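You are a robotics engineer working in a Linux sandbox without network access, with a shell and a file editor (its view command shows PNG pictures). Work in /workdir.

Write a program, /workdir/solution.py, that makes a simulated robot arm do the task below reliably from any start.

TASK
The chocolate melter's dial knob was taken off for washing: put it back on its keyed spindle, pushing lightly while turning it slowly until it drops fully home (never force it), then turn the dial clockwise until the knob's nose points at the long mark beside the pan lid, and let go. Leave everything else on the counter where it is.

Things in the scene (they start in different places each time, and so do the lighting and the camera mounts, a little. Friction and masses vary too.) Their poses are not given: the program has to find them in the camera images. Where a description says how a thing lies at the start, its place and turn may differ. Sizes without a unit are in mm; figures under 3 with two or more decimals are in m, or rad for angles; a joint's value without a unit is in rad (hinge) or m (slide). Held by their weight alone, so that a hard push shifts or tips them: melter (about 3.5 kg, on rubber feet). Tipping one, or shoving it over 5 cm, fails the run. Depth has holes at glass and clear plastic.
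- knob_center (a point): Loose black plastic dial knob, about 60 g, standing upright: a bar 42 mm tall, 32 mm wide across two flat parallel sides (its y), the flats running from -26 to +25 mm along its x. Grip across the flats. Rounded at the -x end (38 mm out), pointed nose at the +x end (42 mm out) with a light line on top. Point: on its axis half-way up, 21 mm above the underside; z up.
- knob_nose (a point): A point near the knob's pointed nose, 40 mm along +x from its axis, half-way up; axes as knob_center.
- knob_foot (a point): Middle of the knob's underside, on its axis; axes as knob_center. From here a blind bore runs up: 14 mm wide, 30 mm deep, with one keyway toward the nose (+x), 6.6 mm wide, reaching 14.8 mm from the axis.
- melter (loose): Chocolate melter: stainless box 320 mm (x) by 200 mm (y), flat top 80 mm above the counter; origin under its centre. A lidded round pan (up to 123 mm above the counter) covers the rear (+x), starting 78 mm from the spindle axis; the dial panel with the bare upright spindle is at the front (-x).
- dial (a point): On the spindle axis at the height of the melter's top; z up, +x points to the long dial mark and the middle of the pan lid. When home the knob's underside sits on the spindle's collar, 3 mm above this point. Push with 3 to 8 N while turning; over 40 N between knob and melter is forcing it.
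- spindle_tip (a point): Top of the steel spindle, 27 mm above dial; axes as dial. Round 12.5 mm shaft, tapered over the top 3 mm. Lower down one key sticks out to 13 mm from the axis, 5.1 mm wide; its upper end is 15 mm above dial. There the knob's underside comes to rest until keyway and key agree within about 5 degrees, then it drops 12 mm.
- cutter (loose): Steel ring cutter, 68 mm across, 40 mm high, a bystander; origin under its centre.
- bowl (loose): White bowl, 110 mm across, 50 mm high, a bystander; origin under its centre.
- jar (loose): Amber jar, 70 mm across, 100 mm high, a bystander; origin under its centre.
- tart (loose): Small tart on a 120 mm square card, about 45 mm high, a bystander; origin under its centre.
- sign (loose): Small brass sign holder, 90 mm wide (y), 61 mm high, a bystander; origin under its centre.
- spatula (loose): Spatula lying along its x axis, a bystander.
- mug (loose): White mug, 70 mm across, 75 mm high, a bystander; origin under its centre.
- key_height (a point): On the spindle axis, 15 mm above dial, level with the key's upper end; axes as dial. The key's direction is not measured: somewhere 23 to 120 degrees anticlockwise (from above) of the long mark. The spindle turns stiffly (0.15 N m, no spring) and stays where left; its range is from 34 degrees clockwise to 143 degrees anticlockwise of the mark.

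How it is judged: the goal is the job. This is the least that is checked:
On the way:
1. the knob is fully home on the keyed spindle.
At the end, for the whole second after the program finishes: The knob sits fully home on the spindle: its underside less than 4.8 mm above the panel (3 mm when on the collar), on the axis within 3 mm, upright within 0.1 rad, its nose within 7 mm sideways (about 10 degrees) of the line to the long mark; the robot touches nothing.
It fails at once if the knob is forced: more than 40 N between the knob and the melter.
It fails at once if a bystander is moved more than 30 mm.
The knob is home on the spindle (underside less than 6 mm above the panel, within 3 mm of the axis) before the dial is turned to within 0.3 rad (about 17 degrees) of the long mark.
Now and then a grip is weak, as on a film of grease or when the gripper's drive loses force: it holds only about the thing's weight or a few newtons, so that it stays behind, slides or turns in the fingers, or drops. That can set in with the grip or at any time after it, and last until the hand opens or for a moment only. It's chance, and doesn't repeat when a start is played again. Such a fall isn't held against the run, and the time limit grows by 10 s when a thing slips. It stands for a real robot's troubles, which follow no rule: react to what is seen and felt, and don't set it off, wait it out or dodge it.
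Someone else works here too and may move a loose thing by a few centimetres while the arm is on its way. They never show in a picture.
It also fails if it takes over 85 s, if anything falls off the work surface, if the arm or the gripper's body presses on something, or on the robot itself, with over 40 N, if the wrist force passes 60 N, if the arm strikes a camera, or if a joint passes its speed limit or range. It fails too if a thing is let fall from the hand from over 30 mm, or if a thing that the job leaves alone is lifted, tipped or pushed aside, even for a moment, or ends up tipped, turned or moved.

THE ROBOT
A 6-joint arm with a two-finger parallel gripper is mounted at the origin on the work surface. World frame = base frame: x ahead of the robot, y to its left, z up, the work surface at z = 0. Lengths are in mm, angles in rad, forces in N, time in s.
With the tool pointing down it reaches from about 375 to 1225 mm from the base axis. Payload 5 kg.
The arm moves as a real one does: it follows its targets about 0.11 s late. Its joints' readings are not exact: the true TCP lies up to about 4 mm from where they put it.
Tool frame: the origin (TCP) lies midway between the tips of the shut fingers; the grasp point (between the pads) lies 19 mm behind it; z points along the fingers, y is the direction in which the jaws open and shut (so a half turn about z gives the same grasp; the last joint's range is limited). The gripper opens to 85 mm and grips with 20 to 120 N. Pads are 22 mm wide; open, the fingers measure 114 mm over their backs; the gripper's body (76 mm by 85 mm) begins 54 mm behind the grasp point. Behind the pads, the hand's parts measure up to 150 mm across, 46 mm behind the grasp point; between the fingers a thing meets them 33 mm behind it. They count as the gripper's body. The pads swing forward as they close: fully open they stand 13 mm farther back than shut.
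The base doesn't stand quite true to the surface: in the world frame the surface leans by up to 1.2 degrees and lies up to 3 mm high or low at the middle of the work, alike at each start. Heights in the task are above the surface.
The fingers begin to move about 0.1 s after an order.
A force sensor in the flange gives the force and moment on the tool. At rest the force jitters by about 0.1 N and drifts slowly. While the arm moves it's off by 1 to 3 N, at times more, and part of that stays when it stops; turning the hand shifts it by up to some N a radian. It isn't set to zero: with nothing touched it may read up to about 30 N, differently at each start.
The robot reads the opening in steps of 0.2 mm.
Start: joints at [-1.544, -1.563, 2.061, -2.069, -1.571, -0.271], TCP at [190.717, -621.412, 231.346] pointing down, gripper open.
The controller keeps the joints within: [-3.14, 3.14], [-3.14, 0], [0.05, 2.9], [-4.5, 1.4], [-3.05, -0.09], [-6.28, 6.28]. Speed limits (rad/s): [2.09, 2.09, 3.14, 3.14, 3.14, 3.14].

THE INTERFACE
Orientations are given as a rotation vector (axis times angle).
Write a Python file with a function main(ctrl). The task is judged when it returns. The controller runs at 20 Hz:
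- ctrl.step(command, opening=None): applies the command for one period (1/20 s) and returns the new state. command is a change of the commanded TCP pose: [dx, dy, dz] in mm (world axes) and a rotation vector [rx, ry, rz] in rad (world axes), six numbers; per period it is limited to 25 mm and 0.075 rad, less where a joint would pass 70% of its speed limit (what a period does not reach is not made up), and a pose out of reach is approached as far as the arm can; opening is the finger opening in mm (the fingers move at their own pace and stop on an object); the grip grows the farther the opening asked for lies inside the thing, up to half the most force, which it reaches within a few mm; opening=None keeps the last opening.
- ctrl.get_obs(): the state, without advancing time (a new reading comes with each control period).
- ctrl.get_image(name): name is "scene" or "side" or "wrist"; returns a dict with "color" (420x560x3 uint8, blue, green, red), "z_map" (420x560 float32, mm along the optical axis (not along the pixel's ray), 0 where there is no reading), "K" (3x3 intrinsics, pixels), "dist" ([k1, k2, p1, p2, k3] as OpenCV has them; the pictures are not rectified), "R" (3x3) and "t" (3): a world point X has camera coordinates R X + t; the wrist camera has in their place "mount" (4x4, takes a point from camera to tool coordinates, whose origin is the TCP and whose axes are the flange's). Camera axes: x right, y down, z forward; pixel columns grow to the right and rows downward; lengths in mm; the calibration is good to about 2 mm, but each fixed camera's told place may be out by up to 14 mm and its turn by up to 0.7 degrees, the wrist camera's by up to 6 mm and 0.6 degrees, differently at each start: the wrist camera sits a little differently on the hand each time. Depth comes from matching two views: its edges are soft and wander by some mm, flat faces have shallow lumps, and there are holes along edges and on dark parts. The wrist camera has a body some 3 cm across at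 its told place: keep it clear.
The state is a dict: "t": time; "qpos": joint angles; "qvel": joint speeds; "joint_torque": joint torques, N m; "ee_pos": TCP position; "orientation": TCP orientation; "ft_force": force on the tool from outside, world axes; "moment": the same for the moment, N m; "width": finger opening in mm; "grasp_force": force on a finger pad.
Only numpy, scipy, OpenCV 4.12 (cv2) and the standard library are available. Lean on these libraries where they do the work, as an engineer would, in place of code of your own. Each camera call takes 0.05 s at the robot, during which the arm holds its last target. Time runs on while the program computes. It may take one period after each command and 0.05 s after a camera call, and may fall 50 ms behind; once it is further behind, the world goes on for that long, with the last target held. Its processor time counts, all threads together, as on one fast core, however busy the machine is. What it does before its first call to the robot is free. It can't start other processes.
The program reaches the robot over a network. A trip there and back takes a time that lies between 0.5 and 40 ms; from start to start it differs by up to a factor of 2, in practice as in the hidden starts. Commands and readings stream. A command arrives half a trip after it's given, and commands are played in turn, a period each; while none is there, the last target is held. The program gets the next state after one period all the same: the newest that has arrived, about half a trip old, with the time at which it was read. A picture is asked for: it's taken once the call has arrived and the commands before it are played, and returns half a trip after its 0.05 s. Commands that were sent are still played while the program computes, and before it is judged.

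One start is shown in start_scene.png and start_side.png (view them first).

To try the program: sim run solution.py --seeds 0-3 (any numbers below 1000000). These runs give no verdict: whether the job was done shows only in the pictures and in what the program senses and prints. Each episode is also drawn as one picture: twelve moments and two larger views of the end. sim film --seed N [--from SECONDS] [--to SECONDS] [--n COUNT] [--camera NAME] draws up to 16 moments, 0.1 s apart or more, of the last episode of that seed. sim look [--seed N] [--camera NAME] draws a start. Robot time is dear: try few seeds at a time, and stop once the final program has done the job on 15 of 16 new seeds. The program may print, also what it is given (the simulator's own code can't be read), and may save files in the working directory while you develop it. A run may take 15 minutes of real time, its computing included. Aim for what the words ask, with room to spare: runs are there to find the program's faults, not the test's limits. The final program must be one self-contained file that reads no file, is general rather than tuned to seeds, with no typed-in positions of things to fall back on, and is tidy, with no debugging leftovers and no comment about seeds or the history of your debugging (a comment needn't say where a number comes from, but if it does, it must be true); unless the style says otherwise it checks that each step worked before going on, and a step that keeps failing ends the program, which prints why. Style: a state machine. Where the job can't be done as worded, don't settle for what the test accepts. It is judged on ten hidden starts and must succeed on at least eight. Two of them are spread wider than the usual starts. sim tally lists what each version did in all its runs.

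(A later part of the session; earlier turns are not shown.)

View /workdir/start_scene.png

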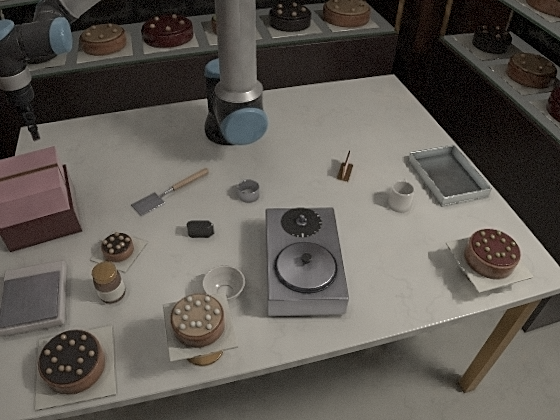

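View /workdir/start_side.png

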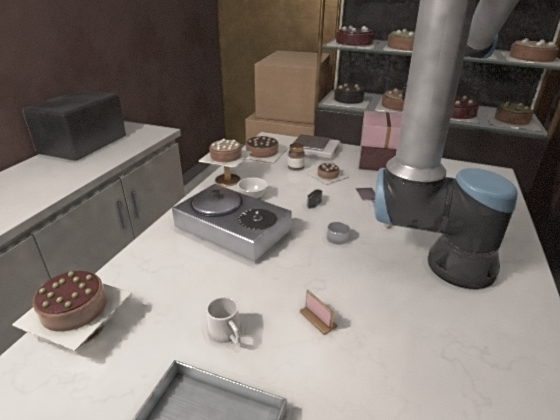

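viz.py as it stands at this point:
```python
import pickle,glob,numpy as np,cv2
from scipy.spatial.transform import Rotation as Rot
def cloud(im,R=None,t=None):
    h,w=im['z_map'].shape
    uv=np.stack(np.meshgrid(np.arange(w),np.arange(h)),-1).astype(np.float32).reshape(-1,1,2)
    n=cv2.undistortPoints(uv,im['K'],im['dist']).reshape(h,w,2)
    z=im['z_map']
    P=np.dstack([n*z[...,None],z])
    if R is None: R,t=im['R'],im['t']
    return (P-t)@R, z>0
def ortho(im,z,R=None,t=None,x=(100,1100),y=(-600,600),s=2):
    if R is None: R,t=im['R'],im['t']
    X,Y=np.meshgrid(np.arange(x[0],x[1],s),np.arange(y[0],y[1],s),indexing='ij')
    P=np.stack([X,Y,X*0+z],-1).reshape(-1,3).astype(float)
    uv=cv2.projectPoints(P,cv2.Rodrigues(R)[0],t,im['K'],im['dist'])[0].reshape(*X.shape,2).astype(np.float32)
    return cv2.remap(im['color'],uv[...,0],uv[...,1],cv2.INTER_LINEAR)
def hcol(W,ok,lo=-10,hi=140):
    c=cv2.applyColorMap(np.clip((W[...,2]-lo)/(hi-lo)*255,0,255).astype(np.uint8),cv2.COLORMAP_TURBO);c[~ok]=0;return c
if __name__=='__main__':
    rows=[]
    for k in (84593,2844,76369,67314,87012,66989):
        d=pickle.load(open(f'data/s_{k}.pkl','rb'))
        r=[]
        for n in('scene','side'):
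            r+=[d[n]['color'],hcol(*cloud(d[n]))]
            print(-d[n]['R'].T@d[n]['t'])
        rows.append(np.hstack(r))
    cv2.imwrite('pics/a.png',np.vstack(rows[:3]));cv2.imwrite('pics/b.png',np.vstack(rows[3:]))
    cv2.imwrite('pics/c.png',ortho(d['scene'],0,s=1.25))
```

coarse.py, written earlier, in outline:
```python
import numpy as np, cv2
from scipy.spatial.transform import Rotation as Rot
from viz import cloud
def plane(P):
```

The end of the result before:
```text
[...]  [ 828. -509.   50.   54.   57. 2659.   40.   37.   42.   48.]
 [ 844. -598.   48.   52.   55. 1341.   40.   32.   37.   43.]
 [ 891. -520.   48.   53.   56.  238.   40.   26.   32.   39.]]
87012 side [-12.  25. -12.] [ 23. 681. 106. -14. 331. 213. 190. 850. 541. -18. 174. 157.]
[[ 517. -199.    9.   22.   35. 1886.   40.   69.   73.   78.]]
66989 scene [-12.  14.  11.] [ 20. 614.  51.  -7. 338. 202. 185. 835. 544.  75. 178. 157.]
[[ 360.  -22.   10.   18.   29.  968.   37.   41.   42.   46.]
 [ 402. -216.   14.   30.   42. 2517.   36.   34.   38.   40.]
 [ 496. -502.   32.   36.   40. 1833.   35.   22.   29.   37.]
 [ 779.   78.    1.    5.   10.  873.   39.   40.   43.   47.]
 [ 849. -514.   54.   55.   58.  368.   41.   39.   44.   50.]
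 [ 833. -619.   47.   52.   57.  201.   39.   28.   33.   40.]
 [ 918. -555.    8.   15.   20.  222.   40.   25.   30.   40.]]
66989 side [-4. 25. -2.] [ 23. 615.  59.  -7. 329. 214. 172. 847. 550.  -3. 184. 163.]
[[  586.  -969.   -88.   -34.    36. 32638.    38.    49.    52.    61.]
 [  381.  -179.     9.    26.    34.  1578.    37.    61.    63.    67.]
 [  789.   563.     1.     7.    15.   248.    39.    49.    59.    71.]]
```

```bash
cd /workdir; cat > probe1.py <<'E'
import pickle, os, numpy as np
from scipy.spatial.transform import Rotation as Rot
POS={2844:((658,138,17),(475,-292)),87012:((672,110,-15),(527,-202)),84593:((680,74,-17),(617,-115))}
def down(yaw): return Rot.from_euler('z',yaw)*Rot.from_euler('x',np.pi)
def main(ctrl):
    o=ctrl.get_obs()
    k=int(abs(ctrl.get_image('scene')['t'][0]*1000))%100000
    (mx,my,ma),kn=POS[k]; ma=np.radians(ma)
    S={'p':o['ee_pos'].copy(),'R':Rot.from_rotvec(o['orientation'])}
    log=[];shots=[]
    def go(p,R,v=350,w=1.1):
        p0,R0=S['p'],S['R'];dr=(R*R0.inv()).as_rotvec();p=np.array(p,float)
        n=int(max(np.linalg.norm(p-p0)/v*1.5,np.linalg.norm(dr)/w*1.5,.4)*20)
        s0=0
        for i in range(1,n+1):
            s=i/n;s=s*s*(3-2*s)
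            log.append(ctrl.step(np.r_[(p-p0)*(s-s0),dr*(s-s0)]));s0=s
        S['p'],S['R']=p,R
        for i in range(8): log.append(ctrl.step(np.zeros(6)))
        print(np.round(log[-1]['t'],2),np.round(log[-1]['ee_pos']-p,2),np.round((Rot.from_rotvec(log[-1]['orientation'])*R.inv()).as_rotvec(),4),np.round(log[-1]['qpos'],2),np.round(log[-1]['ft_force'],1))
    def shot():
        im=ctrl.get_image('wrist');im['obs']=ctrl.get_obs();shots.append(im)
    go([250,-560,300],down(-1.0))
    go([*kn,200],down(0));shot()
    go([*kn,100],down(0));shot()
    go([*kn,100],down(1.5));shot()
    d=np.array([mx,my])-95*np.array([np.cos(ma),np.sin(ma)])
    go([*kn,220],down(1.5))
    go([*d,220],down(ma+2.4));shot()
    for a in (2.4,1.2,0,-1):
        go([*d,150],down(ma+a));shot()
    pickle.dump((shots,log),open(f'/workdir/data/w_{k}.pkl','wb'))
E
sim run probe1.py --seeds 0,1,4 ; cat > v2.py <<'E'
from viz import *
def pose(im):
    T=np.eye(4);T[:3,:3]=Rot.from_rotvec(im['obs']['orientation']).as_matrix();T[:3,3]=im['obs']['ee_pos']
    T=np.linalg.inv(T@im['mount']);return T[:3,:3],T[:3,3]
if __name__=='__main__':
  for k in (2844,87012,84593):
    sh,log=pickle.load(open(f'data/w_{k}.pkl','rb'))
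    c=[np.vstack([s['color'],hcol(*cloud(s,*pose(s)))]) for s in sh]
    cv2.imwrite(f'pics/w_{k}.png',np.vstack([np.hstack(c[:4]),np.hstack(c[4:])]))
E
python3 v2.py
```

```text
seed 0: ran (17.54 s)
  peaks (forces smoothed over 0.04 s; joint_speed as a share of its limit): {'wrist_N': 2.97, 'joint_speed': 0.36}
  printed:
    0.91 [ 0.01 -0.    0.02] [-0.0001 -0.     -0.    ] [-1.44 -1.68  2.04 -1.93 -1.57 -0.44] [  4.8  12.5 -21. ]
    3.81 [ 0.  0. -0.] [-0.  0.  0.] [-0.47 -1.57  2.13 -2.13 -1.57 -0.47] [ -0.3   9.4 -21.3]
    4.67 [-0.02  0.   -0.03] [ 0.      0.0001 -0.    ] [-0.47 -1.45  2.22 -2.35 -1.57 -0.47] [  0.2   9.3 -20.4]
    7.12 [ 0. -0. -0.] [ 0. -0. -0.] [-0.47 -1.45  2.22 -2.35 -1.57 -1.97] [  1.8   2.3 -20.7]
    8.08 [ 0.01 -0.01  0.02] [-0.     -0.0001 -0.    ] [-0.47 -1.59  2.11 -2.09 -1.57 -1.97] [  2.9   2.2 -21.1]
    9.38 [-0.    0.01 -0.  ] [ 0. -0. -0.] [-0.12 -1.64  2.16 -2.09 -1.57 -2.23] [  5.8   1.2 -20.6]
    10.25 [-0.01 -0.   -0.02] [ 0.      0.0001 -0.    ] [-0.12 -1.56  2.23 -2.24 -1.57 -2.23] [  5.3   1.5 -20.3]
    12.31 [ 0. -0. -0.] [ 0. -0.  0.] [-0.12 -1.56  2.23 -2.24 -1.57 -1.03] [  0.1   4.6 -20.7]
    14.37 [ 0. -0.  0.] [-0. -0.  0.] [-0.12 -1.56  2.23 -2.24 -1.57  0.17] [  0.9  11.2 -20.4]
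    16.18 [ 0. -0. -0.] [-0.  0.  0.] [-0.12 -1.56  2.23 -2.24 -1.57  1.17] [  6.   13.  -20.4]
seed 1: ran (17.44 s)
  peaks (forces smoothed over 0.04 s; joint_speed as a share of its limit): {'wrist_N': 2.96, 'joint_speed': 0.35}
  printed:
    0.91 [0.01 0.   0.02] [-0.0001 -0.     -0.    ] [-1.44 -1.68  2.04 -1.93 -1.57 -0.44] [  2.1 -10.9  -6. ]
    2.86 [ 0.    0.01 -0.  ] [ 0.  0. -0.] [-0.87 -1.7   2.25 -2.12 -1.57 -0.87] [ 2.8 -7.3 -5.8]
    3.72 [-0.01  0.01 -0.03] [ 0.0001  0.0001 -0.    ] [-0.87 -1.56  2.35 -2.36 -1.57 -0.87] [ 3.6 -7.  -5.5]
    6.18 [-0.  0. -0.] [-0. -0. -0.] [-0.87 -1.56  2.35 -2.36 -1.57 -2.37] [-1.9 -5.  -4.9]
    7.14 [ 0.01 -0.01  0.02] [-0.0001 -0.0001  0.    ] [-0.87 -1.72  2.22 -2.08 -1.57 -2.37] [-0.9 -5.3 -5.5]
    9.29 [-0.    0.01 -0.01] [0. 0. 0.] [-0.11 -1.68  2.19 -2.08 -1.57 -2.81] [-4.1 -8.7 -5.2]
    10.16 [-0.01  0.   -0.02] [ 0.      0.0001 -0.    ] [-0.11 -1.6   2.27 -2.24 -1.57 -2.81] [-4.2 -8.7 -5.1]
    12.22 [-0.  0. -0.] [-0. -0.  0.] [-0.11 -1.6   2.27 -2.24 -1.57 -1.61] [-1.  -5.4 -5. ]
    14.28 [ 0.  0. -0.] [-0. -0.  0.] [-0.11 -1.6   2.27 -2.24 -1.57 -0.41] [ 2.6 -6.1 -5.1]
    16.08 [ 0.  0. -0.] [-0.  0.  0.] [-0.11 -1.6   2.27 -2.24 -1.57  0.59] [ 2.6 -9.8 -5.3]
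seed 4: ran (17.55 s)
  peaks (forces smoothed over 0.04 s; joint_speed as a share of its limit): {'wrist_N': 2.96, 'joint_speed': 0.35}
  printed:
    0.91 [0.01 0.   0.02] [-0.0001 -0.     -0.    ] [-1.44 -1.68  2.04 -1.93 -1.57 -0.44] [-13.6  -1.5  -5. ]
    3.26 [-0.    0.01 -0.  ] [0. 0. 0.] [-0.68 -1.68  2.24 -2.12 -1.57 -0.68] [-11.4  -2.9  -4.4]
    4.12 [-0.02  0.01 -0.02] [ 0.0001  0.0001 -0.    ] [-0.68 -1.55  2.33 -2.36 -1.57 -0.68] [-11.3  -1.9  -4.3]
    6.58 [ 0. -0.  0.] [ 0. -0. -0.] [-0.68 -1.55  2.33 -2.36 -1.57 -2.18] [-9.4  0.7 -3.6]
    7.54 [ 0.01 -0.01  0.02] [-0.     -0.0001  0.    ] [-0.68 -1.7   2.21 -2.08 -1.57 -2.18] [-9.1  1.2 -5. ]
    9.39 [-0.    0.01 -0.01] [0. 0. 0.] [-0.07 -1.65  2.16 -2.09 -1.57 -2.21] [-10.4   2.2  -3.8]
    10.26 [-0.01 -0.   -0.02] [ 0.      0.0001 -0.    ] [-0.07 -1.57  2.24 -2.24 -1.57 -2.21] [-10.7   2.7  -4.1]
    12.32 [-0.  0.  0.] [ 0. -0.  0.] [-0.07 -1.57  2.24 -2.24 -1.57 -1.01] [-9.4 -0.1 -4.2]
    14.38 [ 0. -0. -0.] [-0. -0.  0.] [-0.07 -1.57  2.24 -2.24 -1.57  0.19] [-11.9  -2.2  -3.9]
    16.19 [ 0. -0. -0.] [-0.  0.  0.] [-0.07 -1.57  2.24 -2.24 -1.57  1.19] [-14.5  -1.3  -4.1]
seed 0 drawn, picture: /workdir/pics/film_9_0.png
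seed 1 drawn, picture: /workdir/pics/film_9_1.png
seed 4 drawn, picture: /workdir/pics/film_9_4.png
3 run
```

View /workdir/pics/w_2844.png

View /workdir/pics/w_87012.png

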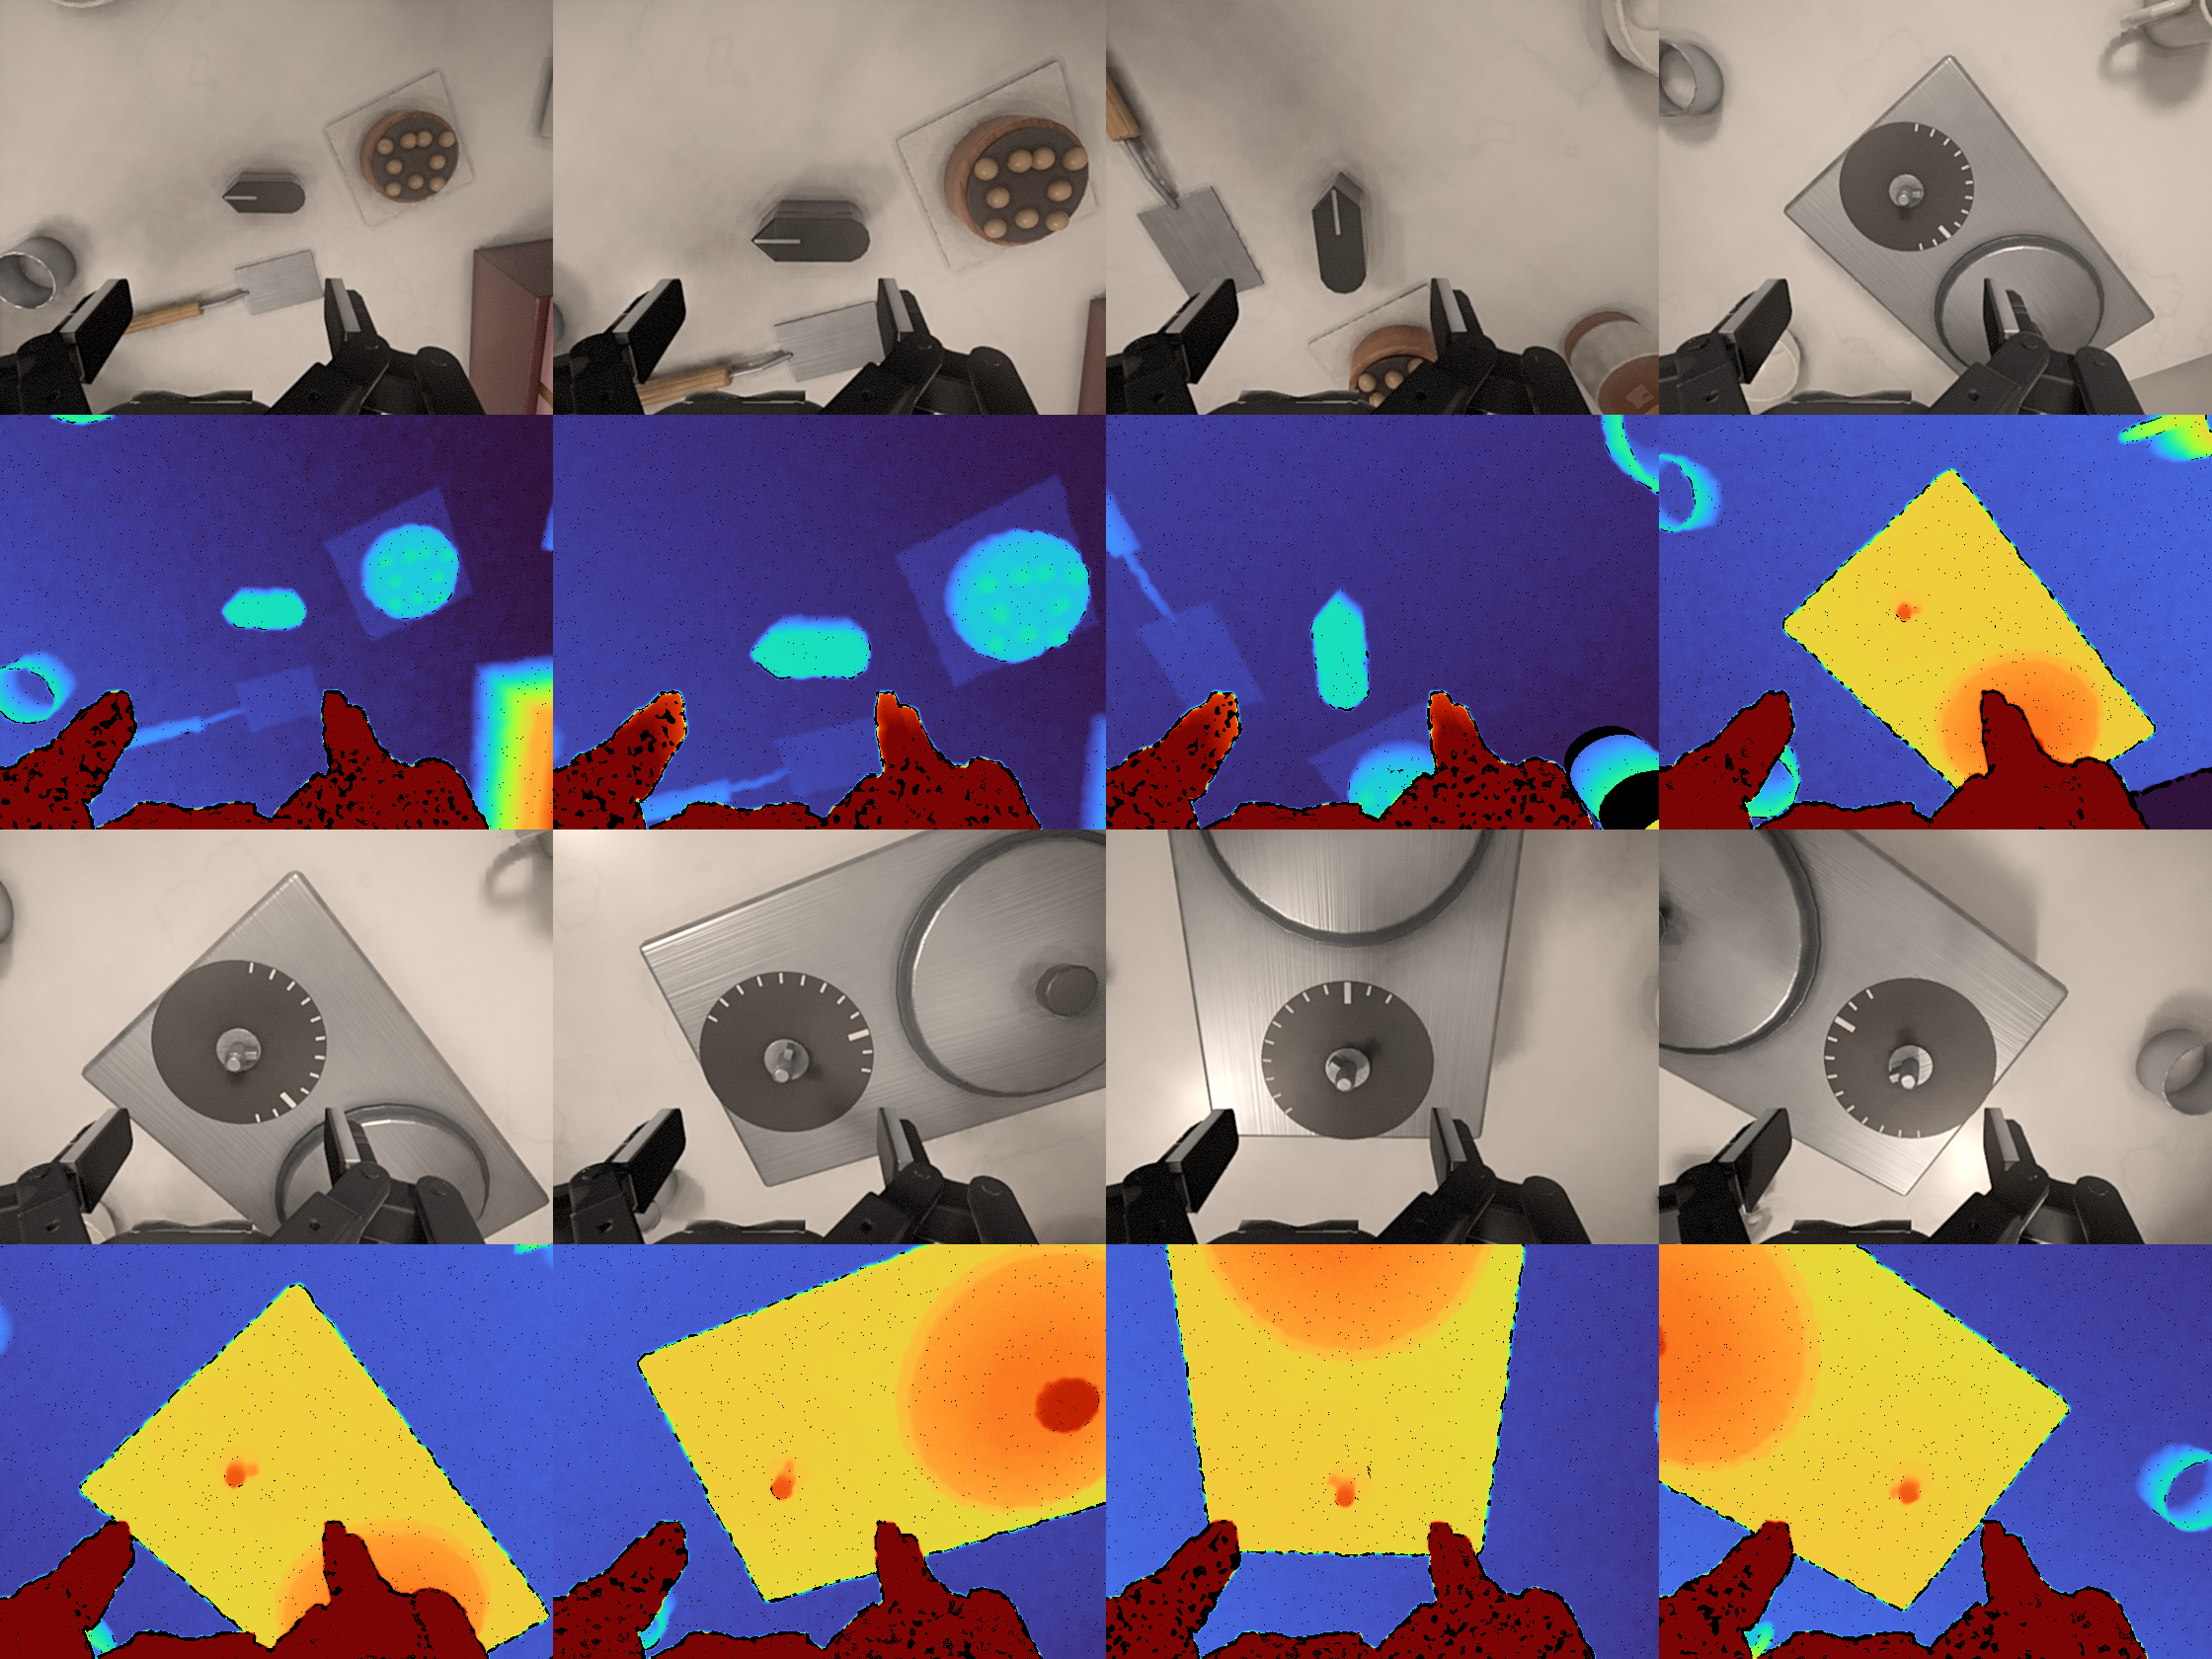

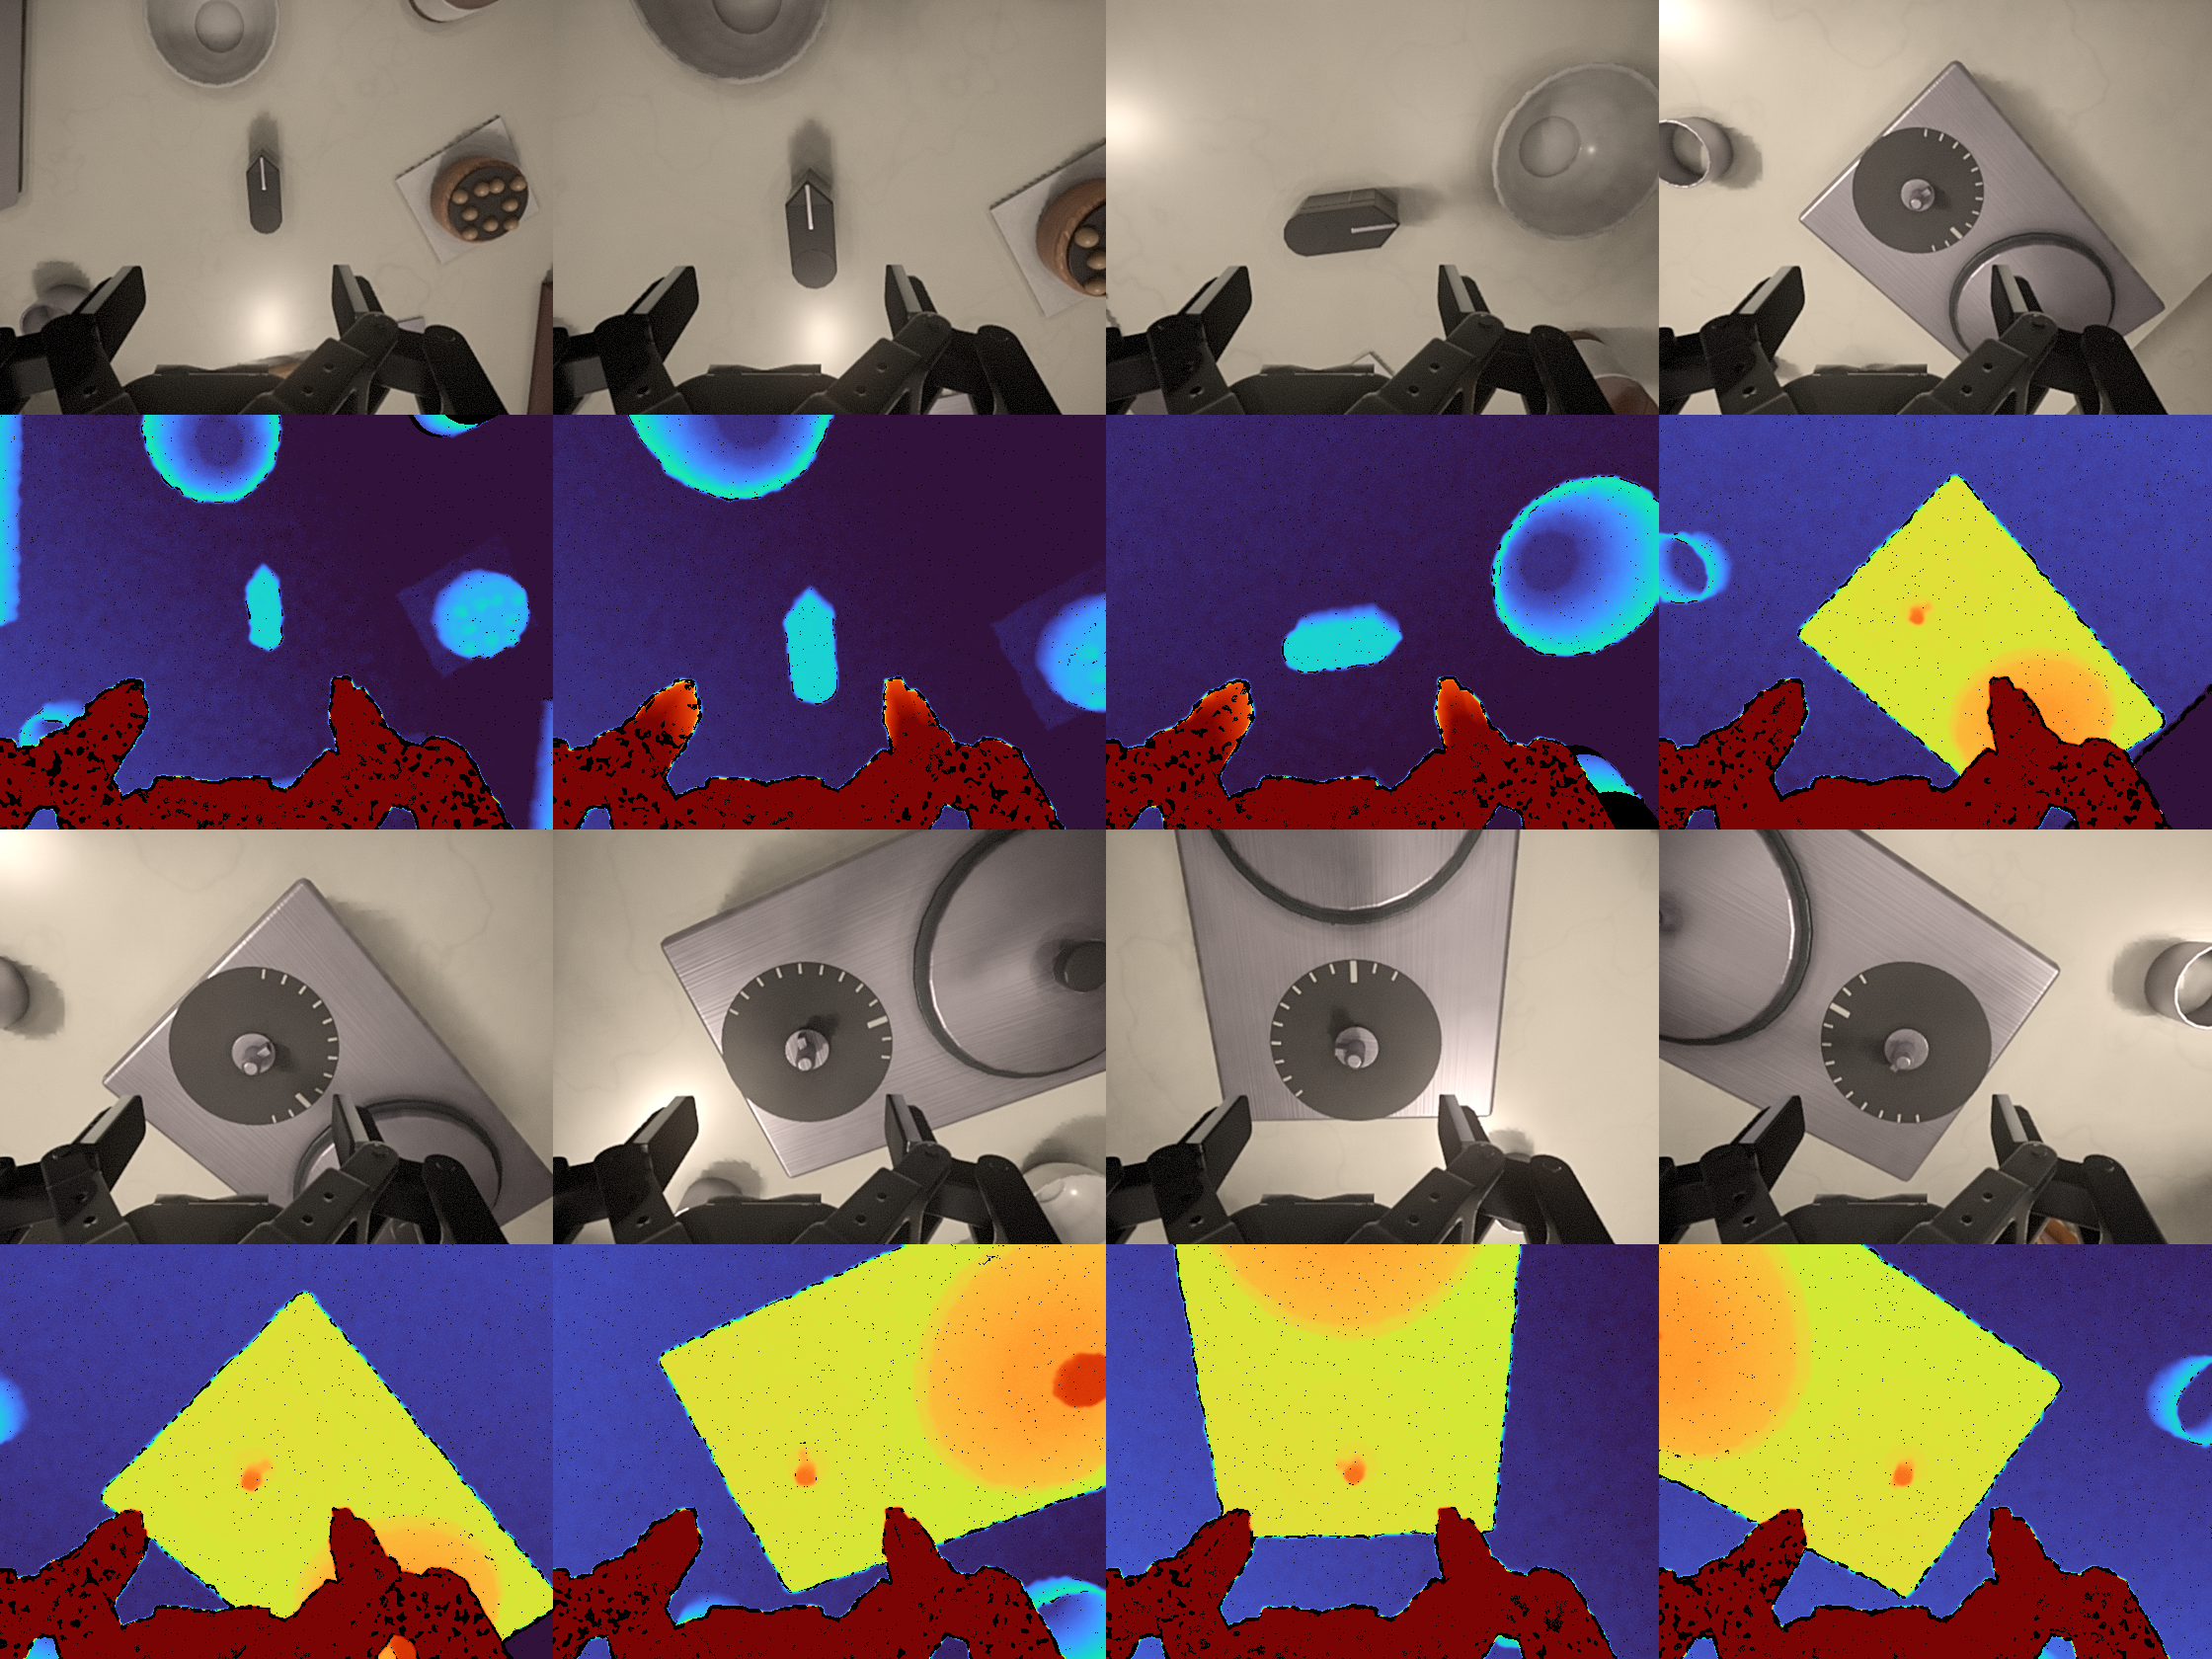

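```bash
cd /workdir; cat > v3.py <<'E'
from v2 import *
from coarse import plane
np.set_printoptions(precision=2,suppress=True,linewidth=150)
def rect(im,R,t,c,dz,ctr,half,s):
    g=np.arange(-half,half,s);X,Y=np.meshgrid(g+ctr[0],g+ctr[1])
    P=np.stack([X,Y,c[0]*X+c[1]*Y+c[2]+dz],-1).reshape(-1,3)
    uv=cv2.projectPoints(P,cv2.Rodrigues(R)[0],t,im['K'],im['dist'])[0].reshape(*X.shape,2).astype(np.float32)
    return cv2.remap(im['color'],uv[...,0],uv[...,1],cv2.INTER_CUBIC)
rows=[]
for k in (2844,87012,84593):
    sh,log=pickle.load(open(f'data/w_{k}.pkl','rb'));row=[]
    for i,s in enumerate(sh):
        R,t=pose(s);W,ok=cloud(s,R,t);p=s['obs']['ee_pos']
        if i<3:
            c=plane(W[ok&(abs(W[...,2])<25)][::7]);H=W[...,2]-W[...,:2]@c[:2]-c[2]
            m=ok&(H>36)&(H<50)&(np.linalg.norm(W[...,:2]-p[:2],axis=2)<65)
            print(k,i,c[:2]*1000,c[:2]@p[:2]+c[2],np.median(H[m]),W[m].mean(0),cv2.minAreaRect(W[m][:,:2].astype(np.float32))[1:], H[ok&(abs(H)<5)].std())
            row.append(rect(s,R,t,c,42,W[m].mean(0),50,.2))
        else:
            c=plane(W[ok&(abs(W[...,2]-80)<15)][::7]);H=W[...,2]-W[...,:2]@c[:2]-c[2]
            r=np.linalg.norm(W[...,:2]-p[:2],axis=2)
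            m=ok&(H>22)&(H<35)&(r<40)
            for it in range(2):
                q=W[ok&(abs(H)<2)][::3];c=np.linalg.lstsq(np.c_[q[:,:2],q[:,0]*0+1],q[:,2],rcond=None)[0];H=W[...,2]-W[...,:2]@c[:2]-c[2]
            print(k,i,c[:2]*1000,c[:2]@p[:2]+c[2],np.median(H[m]),W[m].mean(0),np.median(H[ok&(r<40)&(H<2)]))
            if i==6: row.append(rect(s,R,t,c,0,W[m].mean(0),75,.3))
    rows.append(np.hstack(row))
cv2.imwrite('pics/a.png',np.vstack(rows))
E
python3 v3.py
```

View /workdir/pics/a.png

```text
2844 0 [-11.8   17.62] -3.253852415691485 41.70032258618335 [ 465.77 -300.51   38.15] ((33.40248489379883, 75.73108673095703), 2.2646586894989014) 1.1905165418109895
2844 1 [-12.61  16.47] -3.3724502124600546 41.537612814073526 [ 466.76 -300.25   37.89] ((35.34203338623047, 78.44699096679688), 0.42738792300224304) 1.2771970995106685
2844 2 [-11.62   8.42] -3.3713101357818074 41.58499919671486 [ 465.36 -301.98   38.04] ((60.96722412109375, 91.14276123046875), 40.11448669433594) 1.092299880142467
2844 3 [-2.57  9.6 ] 84.34285633341445 25.189903329981576 [560.02 107.17 109.36] 0.43474469126084614
2844 4 [-2.63 10.11] 84.12275134621197 25.677641416829943 [560.08 107.93 109.44] 0.452619562045399
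2844 5 [-9.01  9.82] 84.09711235591789 25.80603098280607 [558.   109.02 109.62] 0.447091217193595
2844 6 [-12.87  16.96] 84.0903978025428 25.83269913416195 [558.89 111.24 109.69] 0.3982316654888223
2844 7 [-7.99 22.02] 84.01745123046568 25.342098182916068 [561.02 111.55 109.26] 0.460949657103896
87012 0 [-10.67  17.62] -7.734919242034909 41.77980430361603 [ 516.42 -209.36   33.8 ] ((79.68296813964844, 30.829111099243164), 2.912729024887085) 1.1155267994054363
87012 1 [-11.56  16.78] -7.9707835499785755 41.79723527993384 [ 518.22 -209.07   33.64] ((80.01893615722656, 31.540185928344727), 4.076746463775635) 1.0746491768195692
87012 2 [-9.09 10.21] -8.087964876159095 41.936944942631456 [ 516.32 -204.95   33.69] ((80.38004302978516, 34.33973693847656), 4.212810039520264) 0.8721629922166371
87012 3 [-5.81 10.07] 78.83573219780867 25.711162211275635 [583.73 136.26 104.19] 0.5118301378094117
87012 4 [-5.42  9.71] 78.65570308462867 25.476108842232563 [583.05 136.82 103.97] 0.4396866074191479
87012 5 [ 43.09 -10.39] 78.90926464442454 25.166551082003345 [585.66 134.42 104.01] 0.01852279749638086
87012 6 [-11.53  21.47] 78.78930620718468 25.76425617720892 [584.38 131.39 104.04] 0.3857675354978056
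87012 7 [-4.32 23.67] 78.70491305248495 25.865574450085816 [581.77 131.36 104.24] 0.46624533889679753
84593 0 [-8.73 24.1 ] 0.8793599067783404 41.82692288454042 [ 623.7  -126.87   42.16] ((77.552001953125, 31.820987701416016), 7.071365833282471) 1.0697495472958636
84593 1 [-7.65 24.21] 0.4270409307355205 41.83134465638727 [ 624.9  -127.63   41.71] ((80.25726318359375, 32.82301330566406), 9.266422271728516) 0.9175776952256752
84593 2 [-13.77  11.86] 0.41631776535071907 41.88175211850771 [ 628.67 -125.75   41.75] ((79.23780822753906, 34.539527893066406), 7.997829914093018) 0.8364279464042377
84593 3 [-12.45   7.72] 85.61147582510172 25.487380668863317 [595.73 100.71 110.71] 0.4475278980393753
84593 4 [-11.66   7.64] 85.2537395383191 25.80091799672497 [595.48 101.54 110.58] 0.4732880482621695
84593 5 [-16.41  18.06] 85.33252989609883 25.638806800697026 [593.94  98.06 110.42] 0.41180423018413137
84593 6 [-8.21 26.98] 85.29135301734186 25.575876376090974 [590.16  98.85 110.43] 0.4194704715403077
84593 7 [ 1.72 24.18] 85.18785613483598 25.652653078469072 [589.01 101.41 110.49] 0.45626180747493805
```

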